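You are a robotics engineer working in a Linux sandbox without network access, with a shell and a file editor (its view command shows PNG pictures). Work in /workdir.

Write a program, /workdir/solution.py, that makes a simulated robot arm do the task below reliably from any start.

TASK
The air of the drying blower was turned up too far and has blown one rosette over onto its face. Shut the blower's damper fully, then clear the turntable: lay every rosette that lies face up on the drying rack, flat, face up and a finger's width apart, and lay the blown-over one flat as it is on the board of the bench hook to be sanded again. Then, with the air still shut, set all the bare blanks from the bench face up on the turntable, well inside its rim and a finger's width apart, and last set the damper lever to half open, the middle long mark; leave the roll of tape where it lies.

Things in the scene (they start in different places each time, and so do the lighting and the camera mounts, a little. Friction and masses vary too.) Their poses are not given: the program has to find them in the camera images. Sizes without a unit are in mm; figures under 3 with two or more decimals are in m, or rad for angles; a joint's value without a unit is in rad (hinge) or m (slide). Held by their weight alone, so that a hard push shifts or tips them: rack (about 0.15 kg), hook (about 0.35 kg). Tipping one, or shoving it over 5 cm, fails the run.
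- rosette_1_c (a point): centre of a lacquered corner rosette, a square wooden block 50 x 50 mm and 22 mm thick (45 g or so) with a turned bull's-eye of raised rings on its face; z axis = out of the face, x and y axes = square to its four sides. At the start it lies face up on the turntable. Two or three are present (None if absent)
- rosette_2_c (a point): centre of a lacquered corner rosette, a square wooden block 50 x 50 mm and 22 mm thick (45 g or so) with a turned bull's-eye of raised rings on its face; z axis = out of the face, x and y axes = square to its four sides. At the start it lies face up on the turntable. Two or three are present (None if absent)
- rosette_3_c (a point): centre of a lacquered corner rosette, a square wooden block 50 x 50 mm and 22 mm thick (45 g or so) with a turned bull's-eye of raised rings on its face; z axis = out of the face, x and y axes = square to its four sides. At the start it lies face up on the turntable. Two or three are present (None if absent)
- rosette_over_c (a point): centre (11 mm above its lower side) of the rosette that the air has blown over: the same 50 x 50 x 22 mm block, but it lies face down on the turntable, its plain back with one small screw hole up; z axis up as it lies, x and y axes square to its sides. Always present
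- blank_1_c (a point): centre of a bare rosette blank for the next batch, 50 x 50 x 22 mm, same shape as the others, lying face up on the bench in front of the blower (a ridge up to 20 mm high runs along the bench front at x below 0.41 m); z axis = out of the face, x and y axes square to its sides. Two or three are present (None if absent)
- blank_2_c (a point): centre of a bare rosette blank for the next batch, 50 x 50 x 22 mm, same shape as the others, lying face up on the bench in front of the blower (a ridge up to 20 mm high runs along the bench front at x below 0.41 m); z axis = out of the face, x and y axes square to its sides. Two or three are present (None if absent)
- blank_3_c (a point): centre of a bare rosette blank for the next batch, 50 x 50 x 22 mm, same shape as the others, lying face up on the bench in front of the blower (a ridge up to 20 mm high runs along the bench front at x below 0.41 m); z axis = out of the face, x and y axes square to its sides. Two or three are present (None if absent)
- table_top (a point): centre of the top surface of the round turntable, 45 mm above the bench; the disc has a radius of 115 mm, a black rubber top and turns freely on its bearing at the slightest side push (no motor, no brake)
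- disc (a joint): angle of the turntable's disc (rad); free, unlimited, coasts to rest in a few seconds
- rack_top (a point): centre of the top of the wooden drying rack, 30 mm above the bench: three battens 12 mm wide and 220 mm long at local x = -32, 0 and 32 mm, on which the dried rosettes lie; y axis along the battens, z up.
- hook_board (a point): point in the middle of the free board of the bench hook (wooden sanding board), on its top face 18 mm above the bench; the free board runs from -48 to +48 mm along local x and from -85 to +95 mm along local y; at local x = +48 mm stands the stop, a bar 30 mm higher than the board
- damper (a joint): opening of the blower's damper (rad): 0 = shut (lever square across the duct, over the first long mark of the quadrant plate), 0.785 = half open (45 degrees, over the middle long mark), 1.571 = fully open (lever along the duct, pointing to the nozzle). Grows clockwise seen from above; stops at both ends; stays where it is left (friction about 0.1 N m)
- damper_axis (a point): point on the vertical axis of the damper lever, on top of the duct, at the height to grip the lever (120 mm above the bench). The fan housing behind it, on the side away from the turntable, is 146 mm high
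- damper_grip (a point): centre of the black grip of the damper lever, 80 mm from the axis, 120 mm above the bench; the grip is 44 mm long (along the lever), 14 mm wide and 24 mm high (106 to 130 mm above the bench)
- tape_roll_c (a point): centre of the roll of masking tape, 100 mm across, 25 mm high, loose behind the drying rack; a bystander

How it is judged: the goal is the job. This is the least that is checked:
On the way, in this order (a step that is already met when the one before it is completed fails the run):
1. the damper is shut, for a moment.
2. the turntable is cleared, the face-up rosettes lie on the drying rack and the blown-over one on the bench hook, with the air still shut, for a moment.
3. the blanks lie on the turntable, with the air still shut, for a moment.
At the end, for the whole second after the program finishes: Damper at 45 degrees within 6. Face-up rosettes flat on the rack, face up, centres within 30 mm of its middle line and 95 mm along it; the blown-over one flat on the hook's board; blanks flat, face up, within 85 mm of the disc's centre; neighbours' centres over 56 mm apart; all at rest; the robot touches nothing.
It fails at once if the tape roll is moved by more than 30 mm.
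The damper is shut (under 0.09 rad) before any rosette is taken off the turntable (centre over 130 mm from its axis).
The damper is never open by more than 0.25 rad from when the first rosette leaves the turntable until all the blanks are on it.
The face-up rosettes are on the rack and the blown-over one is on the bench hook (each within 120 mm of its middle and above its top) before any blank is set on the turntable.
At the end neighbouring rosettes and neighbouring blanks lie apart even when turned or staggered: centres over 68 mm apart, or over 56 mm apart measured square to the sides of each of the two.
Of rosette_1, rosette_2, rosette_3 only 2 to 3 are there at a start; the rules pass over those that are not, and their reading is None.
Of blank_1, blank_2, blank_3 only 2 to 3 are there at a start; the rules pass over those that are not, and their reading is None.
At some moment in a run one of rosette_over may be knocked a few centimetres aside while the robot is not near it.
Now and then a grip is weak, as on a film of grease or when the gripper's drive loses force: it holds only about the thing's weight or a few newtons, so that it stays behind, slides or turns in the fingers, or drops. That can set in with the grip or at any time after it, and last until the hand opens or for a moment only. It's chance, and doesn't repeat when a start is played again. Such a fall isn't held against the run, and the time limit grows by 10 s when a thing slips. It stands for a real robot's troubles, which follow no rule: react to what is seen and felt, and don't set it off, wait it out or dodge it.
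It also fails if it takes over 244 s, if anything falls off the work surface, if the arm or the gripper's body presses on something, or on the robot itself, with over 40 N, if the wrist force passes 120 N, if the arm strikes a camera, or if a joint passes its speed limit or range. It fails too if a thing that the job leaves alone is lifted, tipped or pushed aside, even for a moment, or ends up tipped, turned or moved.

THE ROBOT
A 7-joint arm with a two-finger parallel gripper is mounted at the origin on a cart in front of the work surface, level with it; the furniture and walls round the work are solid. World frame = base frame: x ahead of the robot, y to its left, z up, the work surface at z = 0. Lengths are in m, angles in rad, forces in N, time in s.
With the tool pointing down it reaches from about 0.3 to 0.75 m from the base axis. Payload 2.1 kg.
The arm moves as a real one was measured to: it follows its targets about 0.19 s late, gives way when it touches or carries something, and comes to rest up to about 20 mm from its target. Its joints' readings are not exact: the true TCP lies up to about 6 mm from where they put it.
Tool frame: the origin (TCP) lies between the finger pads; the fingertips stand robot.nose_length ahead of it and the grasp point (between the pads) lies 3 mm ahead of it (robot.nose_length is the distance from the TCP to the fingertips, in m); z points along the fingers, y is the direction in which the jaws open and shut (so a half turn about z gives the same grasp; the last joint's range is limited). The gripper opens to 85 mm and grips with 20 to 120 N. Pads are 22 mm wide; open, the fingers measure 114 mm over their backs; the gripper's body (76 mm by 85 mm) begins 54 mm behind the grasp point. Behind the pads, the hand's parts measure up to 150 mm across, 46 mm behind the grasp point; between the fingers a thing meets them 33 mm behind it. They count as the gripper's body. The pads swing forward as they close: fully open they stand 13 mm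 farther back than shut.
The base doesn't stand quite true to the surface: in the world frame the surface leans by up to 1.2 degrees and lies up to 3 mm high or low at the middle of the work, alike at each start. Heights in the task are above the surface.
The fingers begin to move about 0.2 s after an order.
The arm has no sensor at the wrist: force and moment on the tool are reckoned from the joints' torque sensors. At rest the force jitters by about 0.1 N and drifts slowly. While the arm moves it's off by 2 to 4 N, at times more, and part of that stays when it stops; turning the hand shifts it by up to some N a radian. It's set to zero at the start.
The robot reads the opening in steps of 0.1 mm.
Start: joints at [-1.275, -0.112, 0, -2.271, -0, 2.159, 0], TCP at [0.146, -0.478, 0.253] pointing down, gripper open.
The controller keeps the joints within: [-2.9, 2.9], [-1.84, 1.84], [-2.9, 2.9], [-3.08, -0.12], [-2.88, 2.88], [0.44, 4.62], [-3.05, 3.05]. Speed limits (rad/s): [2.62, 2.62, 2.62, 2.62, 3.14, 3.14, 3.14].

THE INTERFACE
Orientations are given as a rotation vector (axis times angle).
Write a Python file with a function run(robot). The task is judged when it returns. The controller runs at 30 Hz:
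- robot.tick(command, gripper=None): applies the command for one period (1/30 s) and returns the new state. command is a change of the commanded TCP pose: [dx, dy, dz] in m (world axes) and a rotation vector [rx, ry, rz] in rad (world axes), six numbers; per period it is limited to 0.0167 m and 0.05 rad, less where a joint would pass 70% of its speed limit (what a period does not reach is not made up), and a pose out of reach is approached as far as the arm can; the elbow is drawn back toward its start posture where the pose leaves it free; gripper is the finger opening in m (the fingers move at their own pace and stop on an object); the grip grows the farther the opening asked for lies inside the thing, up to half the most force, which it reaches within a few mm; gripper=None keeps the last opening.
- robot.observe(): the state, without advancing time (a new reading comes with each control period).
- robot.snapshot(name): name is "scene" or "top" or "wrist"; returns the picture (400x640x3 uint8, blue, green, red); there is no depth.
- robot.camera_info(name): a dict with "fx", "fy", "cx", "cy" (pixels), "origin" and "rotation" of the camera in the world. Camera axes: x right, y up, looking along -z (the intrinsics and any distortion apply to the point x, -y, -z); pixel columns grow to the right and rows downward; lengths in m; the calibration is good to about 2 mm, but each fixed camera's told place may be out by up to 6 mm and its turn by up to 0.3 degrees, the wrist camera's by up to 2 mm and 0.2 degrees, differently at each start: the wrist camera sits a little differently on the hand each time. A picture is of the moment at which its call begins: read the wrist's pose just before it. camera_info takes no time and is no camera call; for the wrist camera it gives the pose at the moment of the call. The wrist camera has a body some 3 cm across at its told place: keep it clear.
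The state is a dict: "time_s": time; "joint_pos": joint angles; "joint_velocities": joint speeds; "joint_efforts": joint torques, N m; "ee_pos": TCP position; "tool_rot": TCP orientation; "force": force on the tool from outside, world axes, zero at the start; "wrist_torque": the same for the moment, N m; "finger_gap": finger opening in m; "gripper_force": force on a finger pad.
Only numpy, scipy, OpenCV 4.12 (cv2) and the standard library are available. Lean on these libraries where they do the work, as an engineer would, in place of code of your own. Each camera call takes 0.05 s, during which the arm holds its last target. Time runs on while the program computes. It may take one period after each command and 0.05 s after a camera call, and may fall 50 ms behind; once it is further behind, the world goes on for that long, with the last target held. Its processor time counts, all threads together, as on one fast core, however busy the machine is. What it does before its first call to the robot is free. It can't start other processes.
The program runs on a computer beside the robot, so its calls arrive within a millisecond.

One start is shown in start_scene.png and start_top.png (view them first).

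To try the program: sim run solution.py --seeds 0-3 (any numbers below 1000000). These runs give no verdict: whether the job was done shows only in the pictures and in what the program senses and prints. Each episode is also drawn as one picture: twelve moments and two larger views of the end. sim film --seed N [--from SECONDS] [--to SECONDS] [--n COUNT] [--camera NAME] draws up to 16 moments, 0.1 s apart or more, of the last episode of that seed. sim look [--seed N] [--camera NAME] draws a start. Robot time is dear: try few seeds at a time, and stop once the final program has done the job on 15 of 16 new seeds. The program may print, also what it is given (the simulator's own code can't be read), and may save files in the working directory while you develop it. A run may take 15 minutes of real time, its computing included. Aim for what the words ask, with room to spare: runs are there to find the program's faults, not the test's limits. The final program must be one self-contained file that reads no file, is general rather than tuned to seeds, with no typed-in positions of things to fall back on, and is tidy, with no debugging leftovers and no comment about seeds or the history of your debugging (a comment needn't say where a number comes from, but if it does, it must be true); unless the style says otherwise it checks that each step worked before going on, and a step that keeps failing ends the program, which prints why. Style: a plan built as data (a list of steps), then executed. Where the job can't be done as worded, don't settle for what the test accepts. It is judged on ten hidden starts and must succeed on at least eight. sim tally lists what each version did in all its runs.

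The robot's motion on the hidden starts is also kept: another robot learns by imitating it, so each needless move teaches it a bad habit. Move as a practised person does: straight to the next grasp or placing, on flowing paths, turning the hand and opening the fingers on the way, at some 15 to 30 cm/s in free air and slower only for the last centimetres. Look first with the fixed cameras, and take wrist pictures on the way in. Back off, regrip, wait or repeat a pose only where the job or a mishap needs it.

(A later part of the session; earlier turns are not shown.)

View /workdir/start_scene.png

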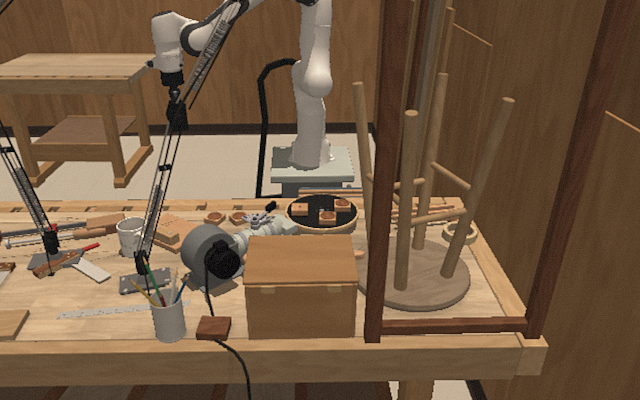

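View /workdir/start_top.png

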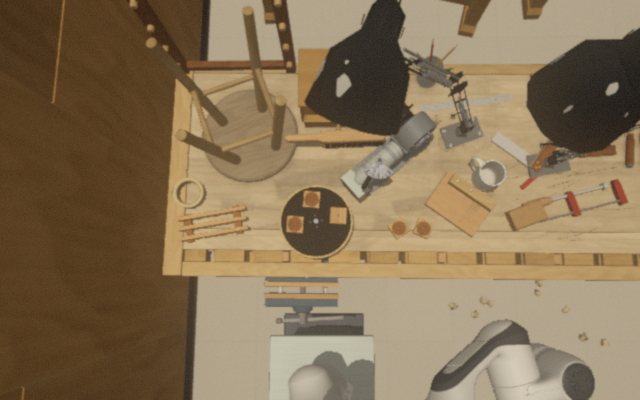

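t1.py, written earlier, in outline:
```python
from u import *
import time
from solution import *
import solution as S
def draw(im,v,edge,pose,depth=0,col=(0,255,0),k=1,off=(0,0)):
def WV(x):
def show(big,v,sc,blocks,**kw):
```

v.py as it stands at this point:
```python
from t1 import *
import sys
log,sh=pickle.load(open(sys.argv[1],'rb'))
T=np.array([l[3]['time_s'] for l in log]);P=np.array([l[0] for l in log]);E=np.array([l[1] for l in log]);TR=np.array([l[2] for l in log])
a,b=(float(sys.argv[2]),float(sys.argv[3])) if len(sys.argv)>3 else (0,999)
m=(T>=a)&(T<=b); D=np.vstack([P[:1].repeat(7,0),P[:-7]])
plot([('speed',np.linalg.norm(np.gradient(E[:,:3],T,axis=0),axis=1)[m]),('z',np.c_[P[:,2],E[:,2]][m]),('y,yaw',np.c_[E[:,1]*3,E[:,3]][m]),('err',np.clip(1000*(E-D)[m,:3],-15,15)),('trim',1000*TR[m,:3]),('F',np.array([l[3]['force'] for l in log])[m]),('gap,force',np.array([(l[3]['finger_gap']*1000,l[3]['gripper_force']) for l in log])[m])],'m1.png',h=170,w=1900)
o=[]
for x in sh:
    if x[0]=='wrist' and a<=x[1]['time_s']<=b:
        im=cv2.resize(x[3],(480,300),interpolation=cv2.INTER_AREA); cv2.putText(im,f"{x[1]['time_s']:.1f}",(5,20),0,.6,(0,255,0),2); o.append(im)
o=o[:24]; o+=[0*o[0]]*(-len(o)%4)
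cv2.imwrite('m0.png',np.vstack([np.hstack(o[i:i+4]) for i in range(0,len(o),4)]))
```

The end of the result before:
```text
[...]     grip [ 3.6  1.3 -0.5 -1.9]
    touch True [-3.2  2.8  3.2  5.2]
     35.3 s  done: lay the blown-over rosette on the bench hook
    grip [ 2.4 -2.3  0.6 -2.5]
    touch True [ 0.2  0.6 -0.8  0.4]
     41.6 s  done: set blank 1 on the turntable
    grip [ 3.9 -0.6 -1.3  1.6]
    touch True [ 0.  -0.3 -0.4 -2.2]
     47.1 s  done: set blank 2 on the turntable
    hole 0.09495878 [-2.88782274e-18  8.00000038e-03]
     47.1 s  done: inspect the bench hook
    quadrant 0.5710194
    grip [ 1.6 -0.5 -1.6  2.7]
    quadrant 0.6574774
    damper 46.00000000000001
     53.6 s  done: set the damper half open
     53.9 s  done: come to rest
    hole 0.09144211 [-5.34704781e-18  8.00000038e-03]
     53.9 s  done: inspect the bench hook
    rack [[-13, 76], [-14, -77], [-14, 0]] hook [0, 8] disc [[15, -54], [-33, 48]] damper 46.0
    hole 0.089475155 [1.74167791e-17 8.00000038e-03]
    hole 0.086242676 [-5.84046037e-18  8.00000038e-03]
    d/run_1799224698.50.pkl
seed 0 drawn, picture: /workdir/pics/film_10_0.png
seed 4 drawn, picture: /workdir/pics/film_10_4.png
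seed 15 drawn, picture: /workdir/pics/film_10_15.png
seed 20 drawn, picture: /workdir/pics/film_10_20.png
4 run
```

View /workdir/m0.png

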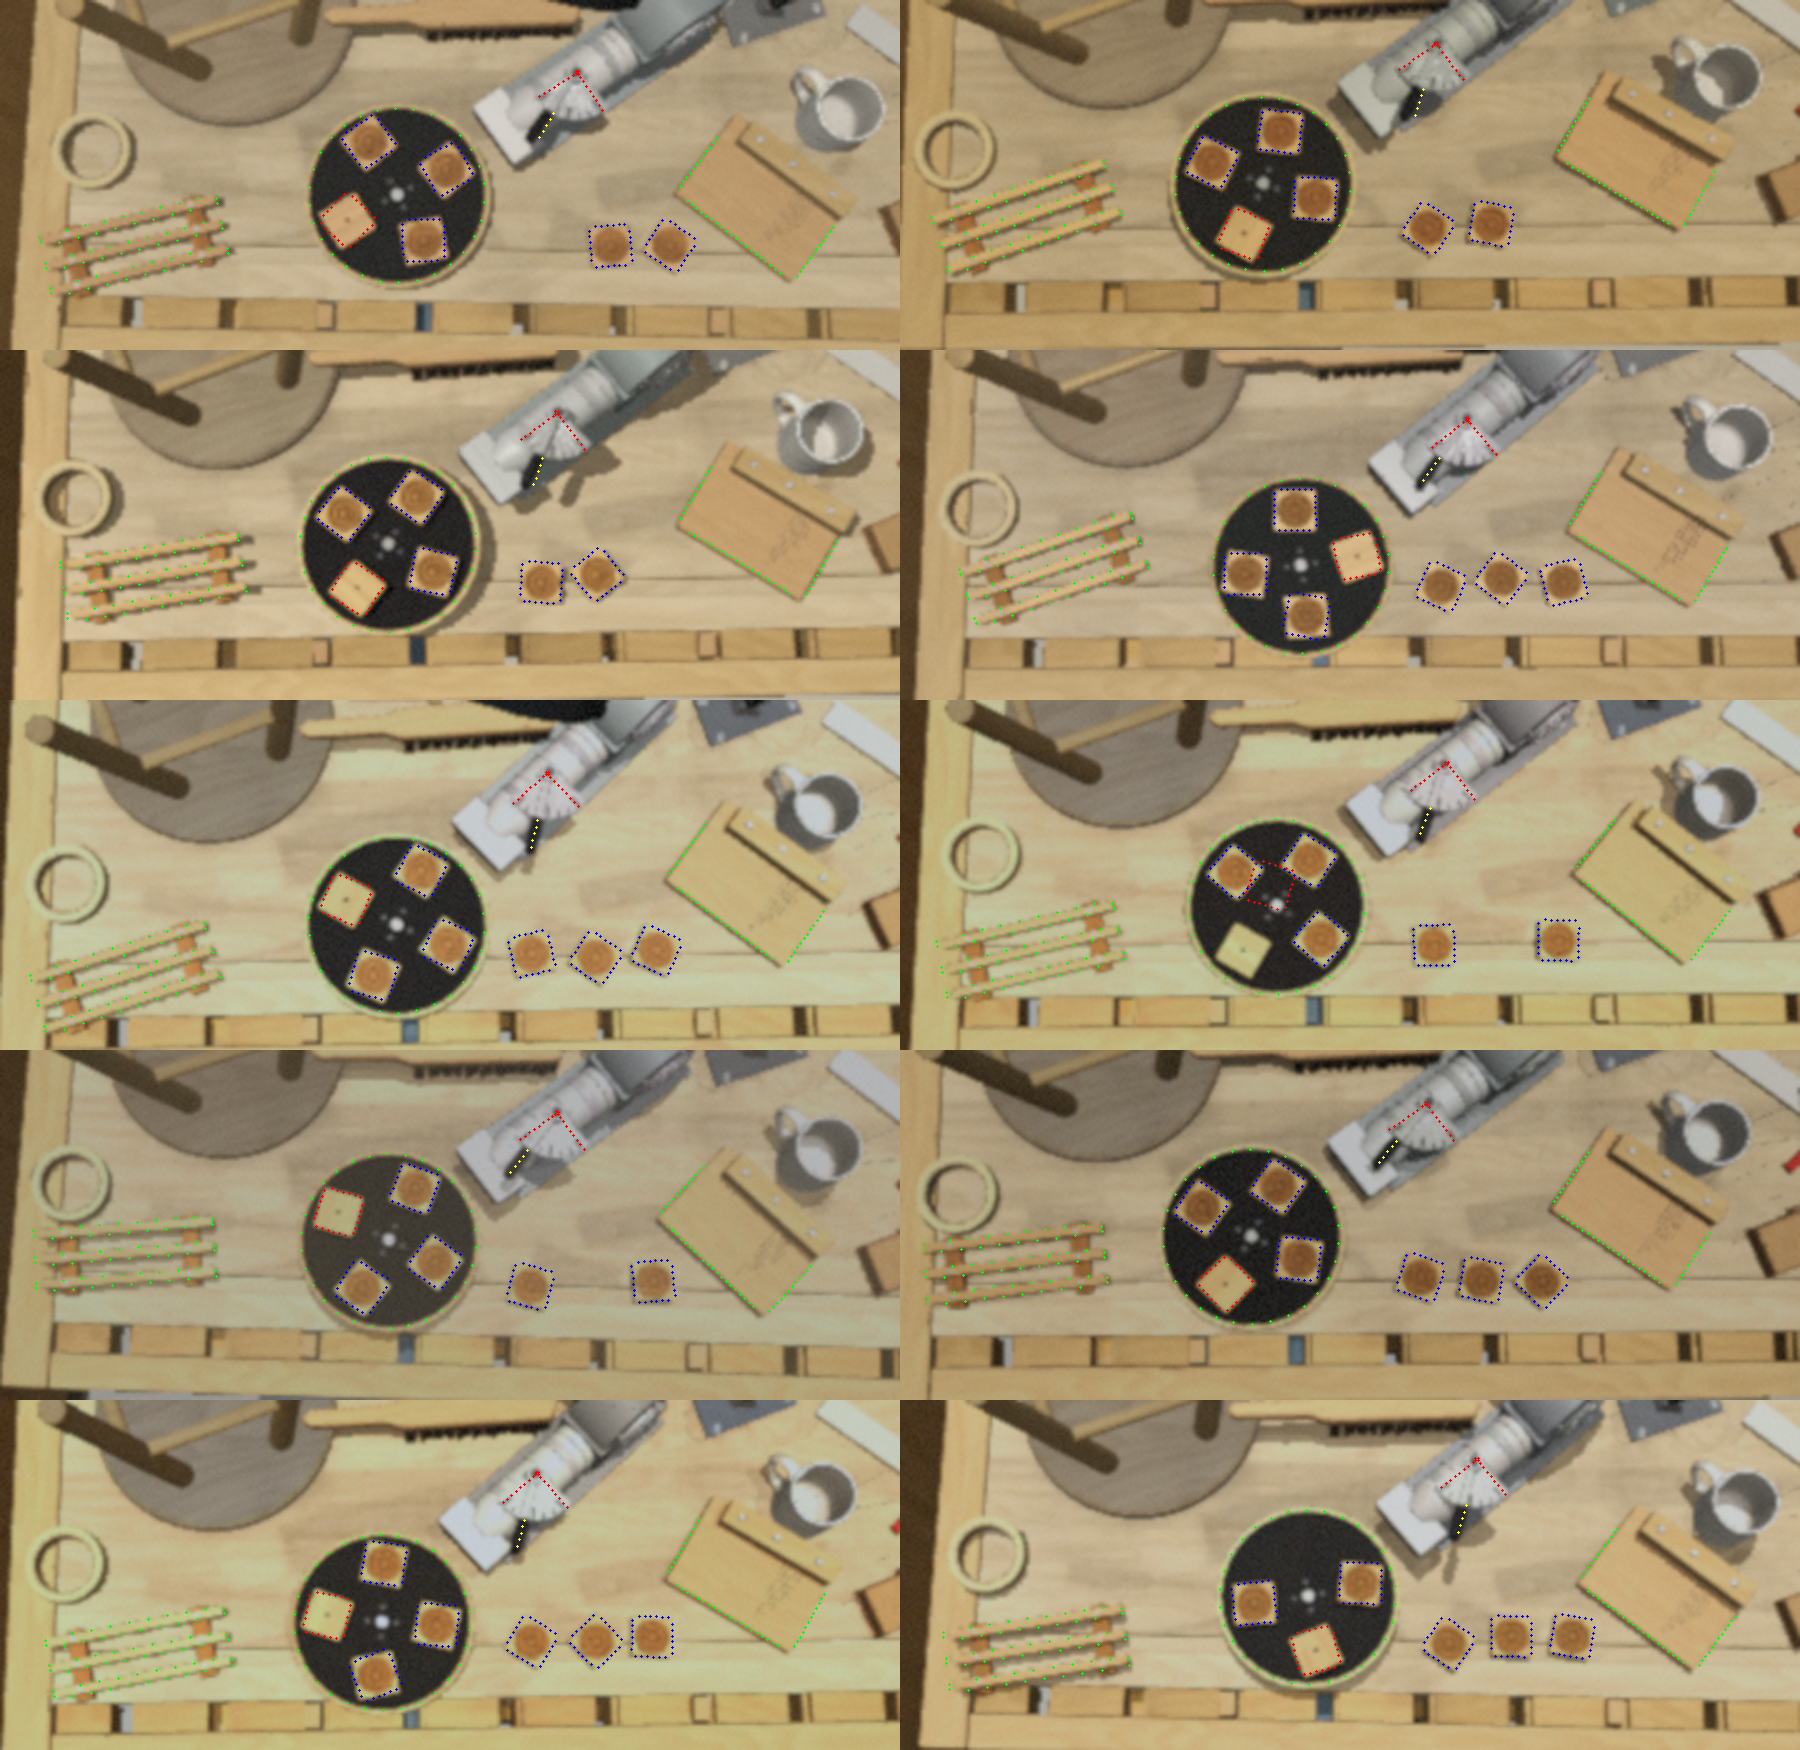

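```bash
cd /workdir; python3 - <<'E'
from t1 import *
log,sh=pickle.load(open('d/run_1799224653.74.pkl','rb'))
w=[x[3] for x in sh if x[0]=='wrist']
log,sh=pickle.load(open('d/run_1799224761.82.pkl','rb'))
w2=[x[3] for x in sh if x[0]=='wrist' and 63<x[1]['time_s']]
rows=[np.hstack(w[:3]),np.hstack(w2[:3])]
o=[]
for f in ('761.82','720.45','698.50'):
    log,sh=pickle.load(open(f'd/run_1799224{f}.pkl','rb'))
    o+=[ortho(x[2],x[3],.04,.42,.66,-.55,-.31,.00075)[:320,:320] for x in sh if x[0]=='top'][1:3]
cv2.imwrite('m.png',np.vstack(rows+[np.hstack(o)]))
E
python3 v.py d/run_1799224698.50.pkl
```

View /workdir/m.png

View /workdir/m1.png

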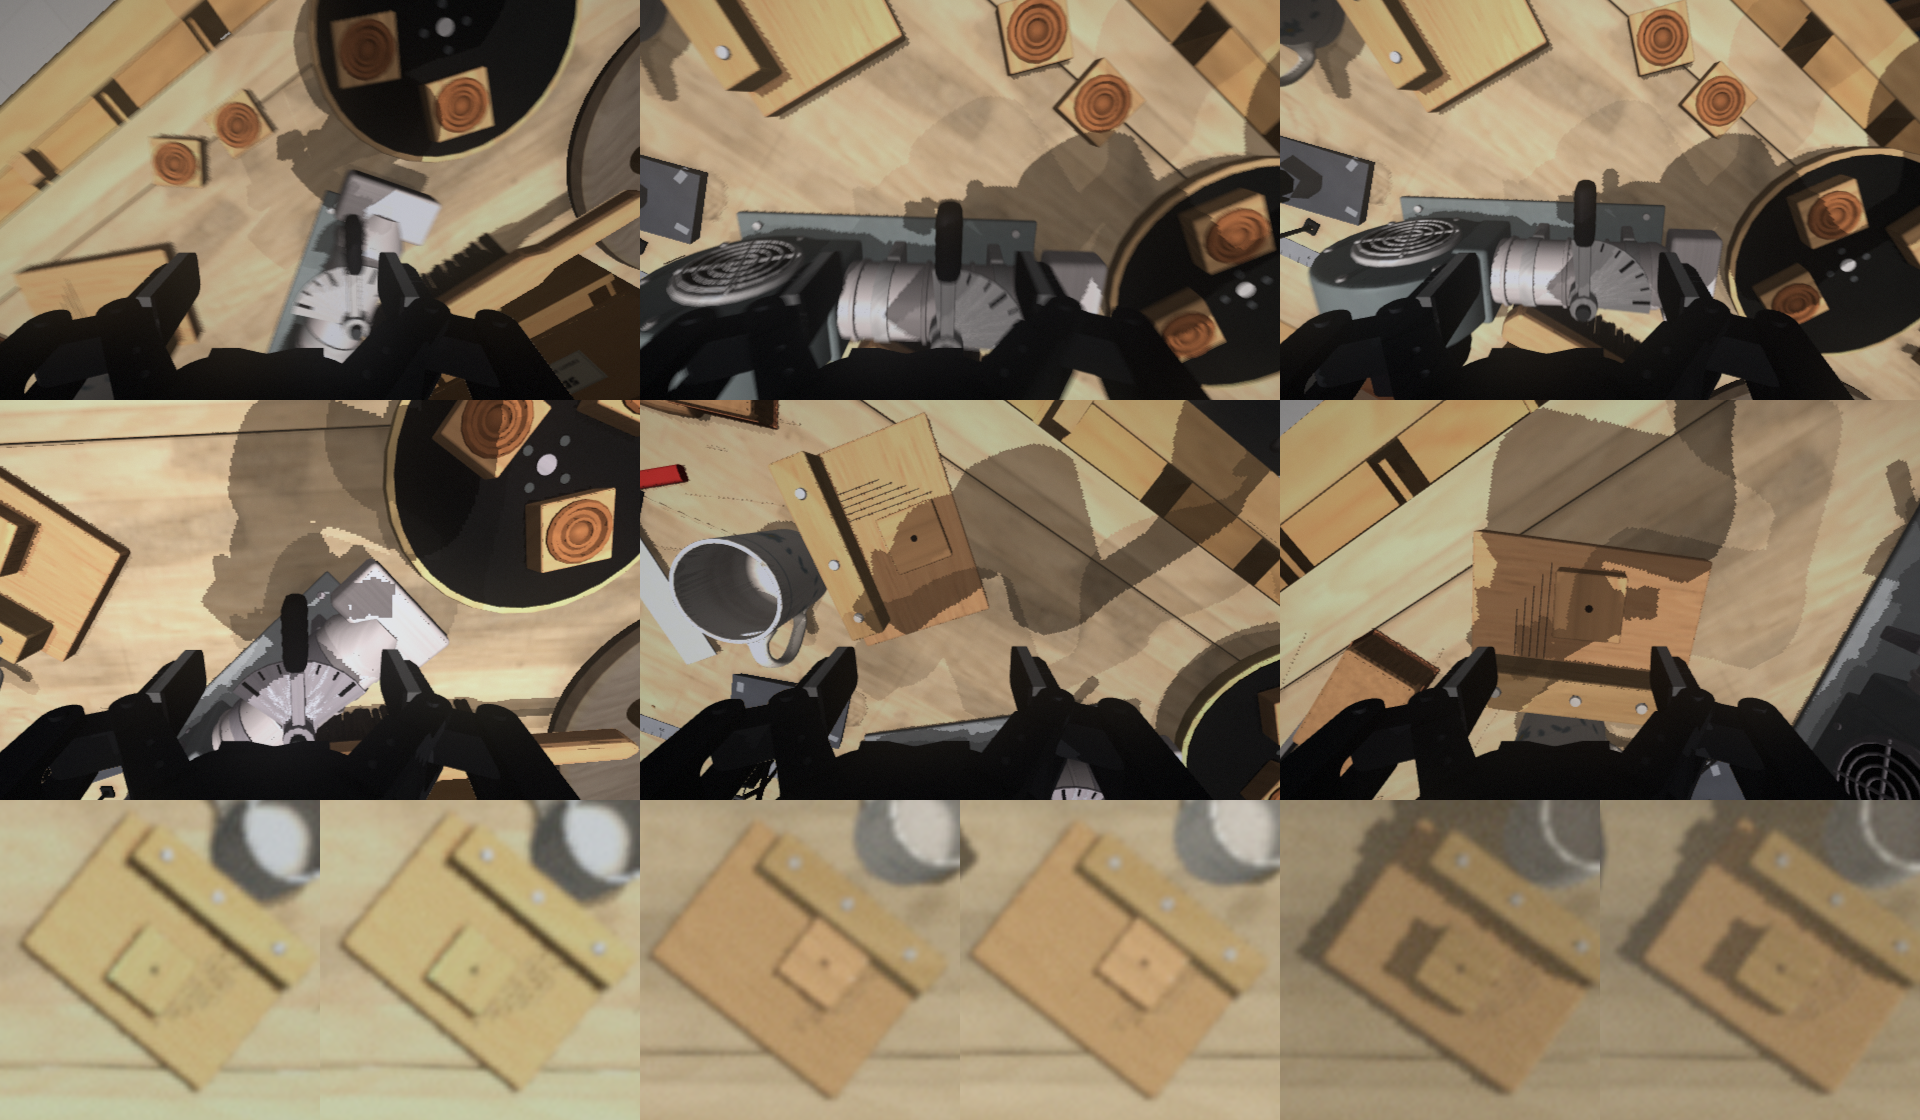

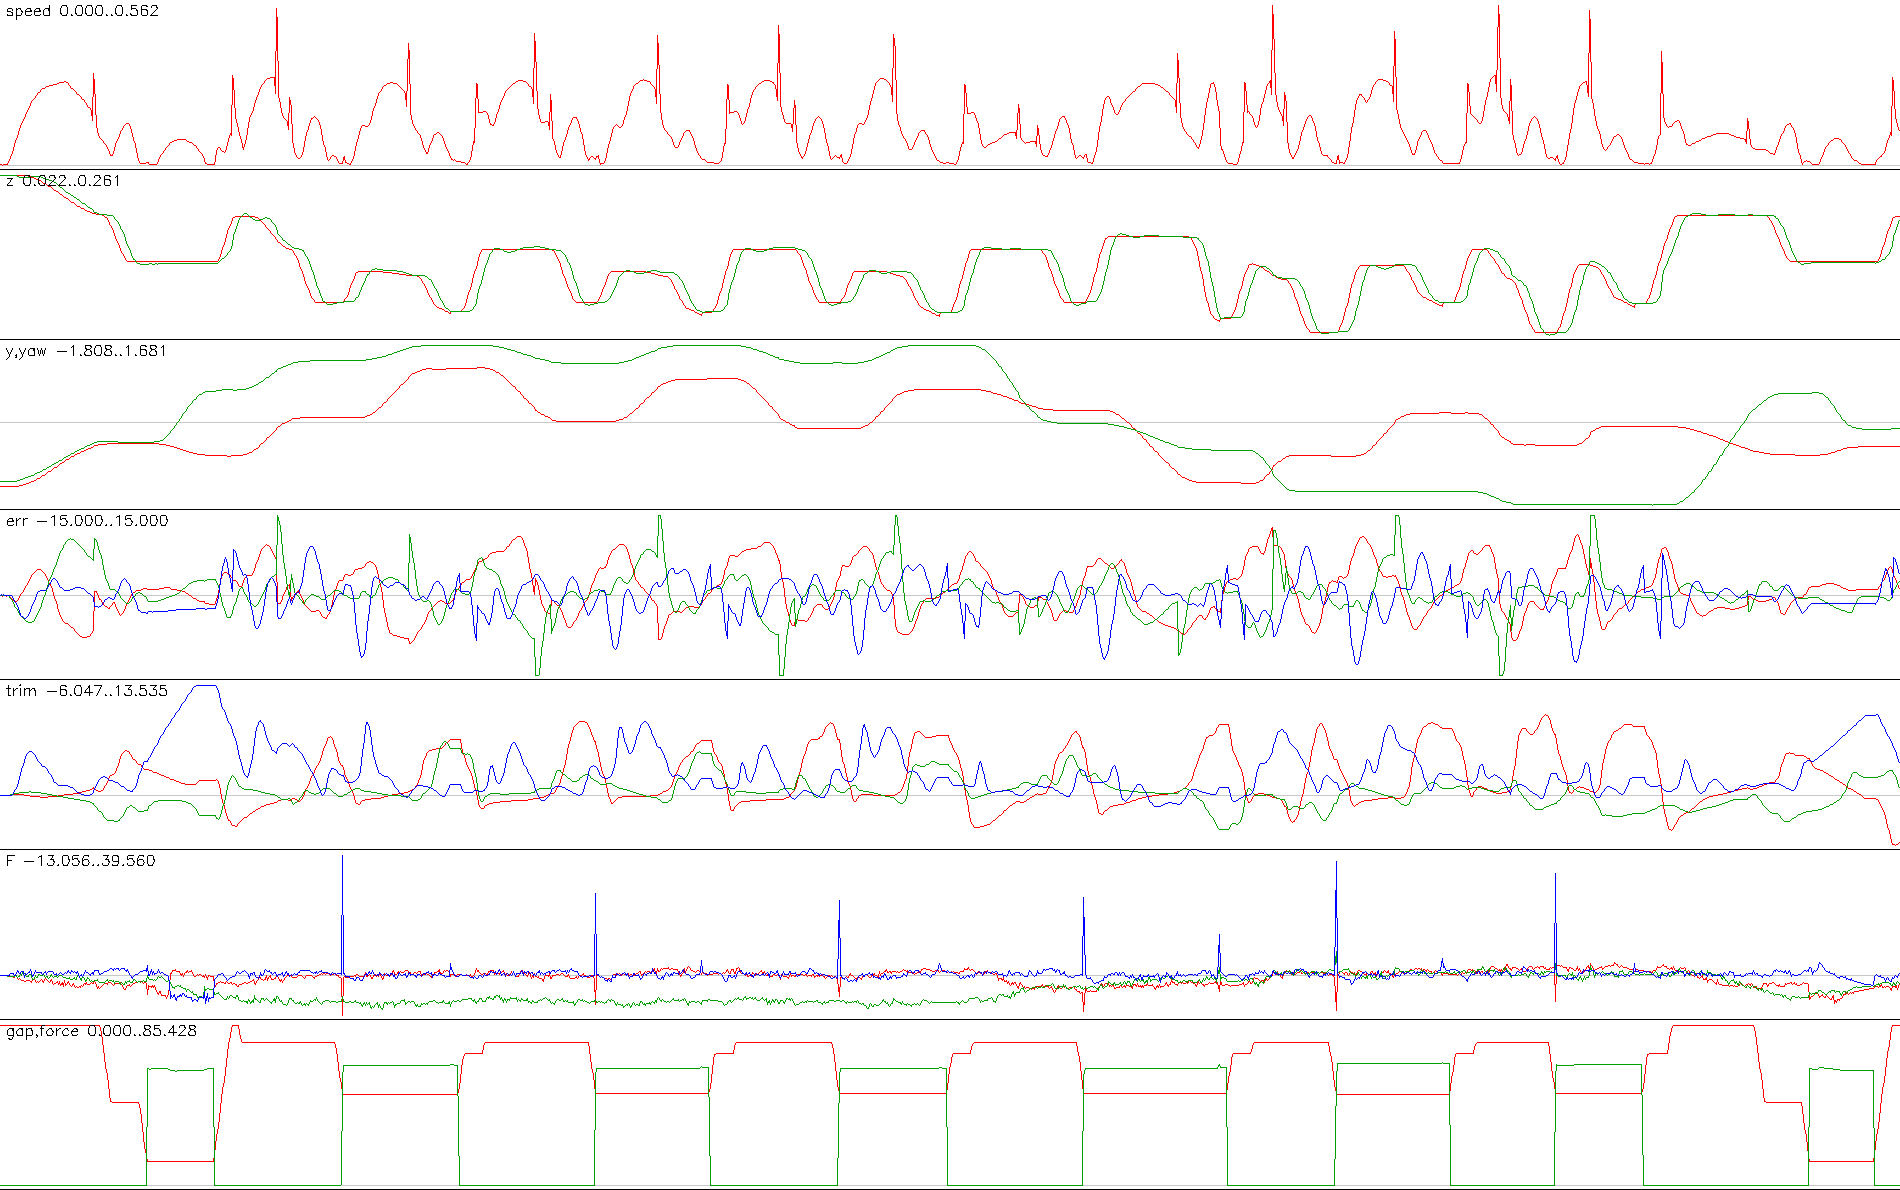

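```bash
cd /workdir; cat > t8.py <<'E'
from t1 import *
np.set_printoptions(precision=3,suppress=True,linewidth=170)
X=[];Y=[];Z=[]
for f in sorted(glob.glob('d/run*'))[2:]:
    log,sh=pickle.load(open(f,'rb'))
    T=np.array([l[3]['time_s'] for l in log]);P=np.array([l[0]+l[2] for l in log]);E=np.array([l[1] for l in log]);P0=np.array([l[0] for l in log])
    ok=np.convolve(np.r_[0,np.diff(T)>.04],np.ones(14))[:len(T)]==0
    ok&=np.array([not(l[3]['finger_gap']<.02) for l in log])
    for i in np.where(ok)[0]:
        if i<12: continue
        a=bearing(E[i]); e=E[i,:3]-P[i-5:i-10:-1,:3].mean(0); v=(P0[i-5]-P0[i-9])*7.5
        e[:2]=turned(e[:2],-a); v[:2]=turned(v[:2],-a)
        X.append(np.r_[v,np.tanh(v[:3]/.02)*.01,.01]);Y.append(e)
    for x in sh:
        if x[0]=='wrist' and not x[4]:
            v=WV(x)
            if 'sc' not in dir() or scf!=f: sc=Scene(View(sh[0][2],sh[0][3])); scf=f
            for b in find_face_up(v,x[1]['ee_pos'],.06,sc.support):
                top=b.pose[2]+.017; r=np.median(v.sample(v.red,grid(b.pose,.009,.003),top)[0])
                p,q=fit_edge(v,np.maximum(v.red,r-.13),RING_EDGE,(*b.pose[:2],top,0),(.003,.003),XYZ); Z.append((b.pose[2],1000*(p[2]-top),q))
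X=np.array(X);Y=np.array(Y);A=np.linalg.lstsq(X,Y,rcond=None)[0];print(A.T,Y.std(0)*1000,(Y-X@A).std(0)*1000)
A=np.linalg.lstsq(X[:,[0,1,2,7]],Y,rcond=None)[0];print(A.T,(Y-X[:,[0,1,2,7]]@A).std(0)*1000)
Z=np.array(Z)
for z in np.unique(Z[:,0]): m=Z[:,0]==z; print(z,m.sum(),np.percentile(Z[m,1],[0,10,50,90,100]),np.percentile(Z[m,2],[0,10,50]))
E
python3 t8.py
```

```text
[[-0.037 -0.     0.025  0.    -0.215 -0.028  0.216 -0.087]
 [ 0.006  0.024  0.006  0.001 -0.006 -0.125 -0.062 -0.053]
 [ 0.017 -0.003 -0.041 -0.     0.12  -0.045  0.096 -0.297]] [6.314 3.265 3.788] [4.502 1.802 2.243]
[[-0.062 -0.002  0.043 -0.106]
 [ 0.009  0.02   0.001 -0.046]
 [ 0.029 -0.005 -0.034 -0.31 ]] [4.612 1.888 2.296]
0.0 9 [-6.611 -6.439 -4.75  -0.785 -0.613] [0.958 0.958 1.   ]
0.03 9 [-2.714 -2.261 -0.57   0.224  0.475] [1. 1. 1.]
0.045 22 [-7.412 -6.364 -5.096 -1.352 -0.385] [1. 1. 1.]
```

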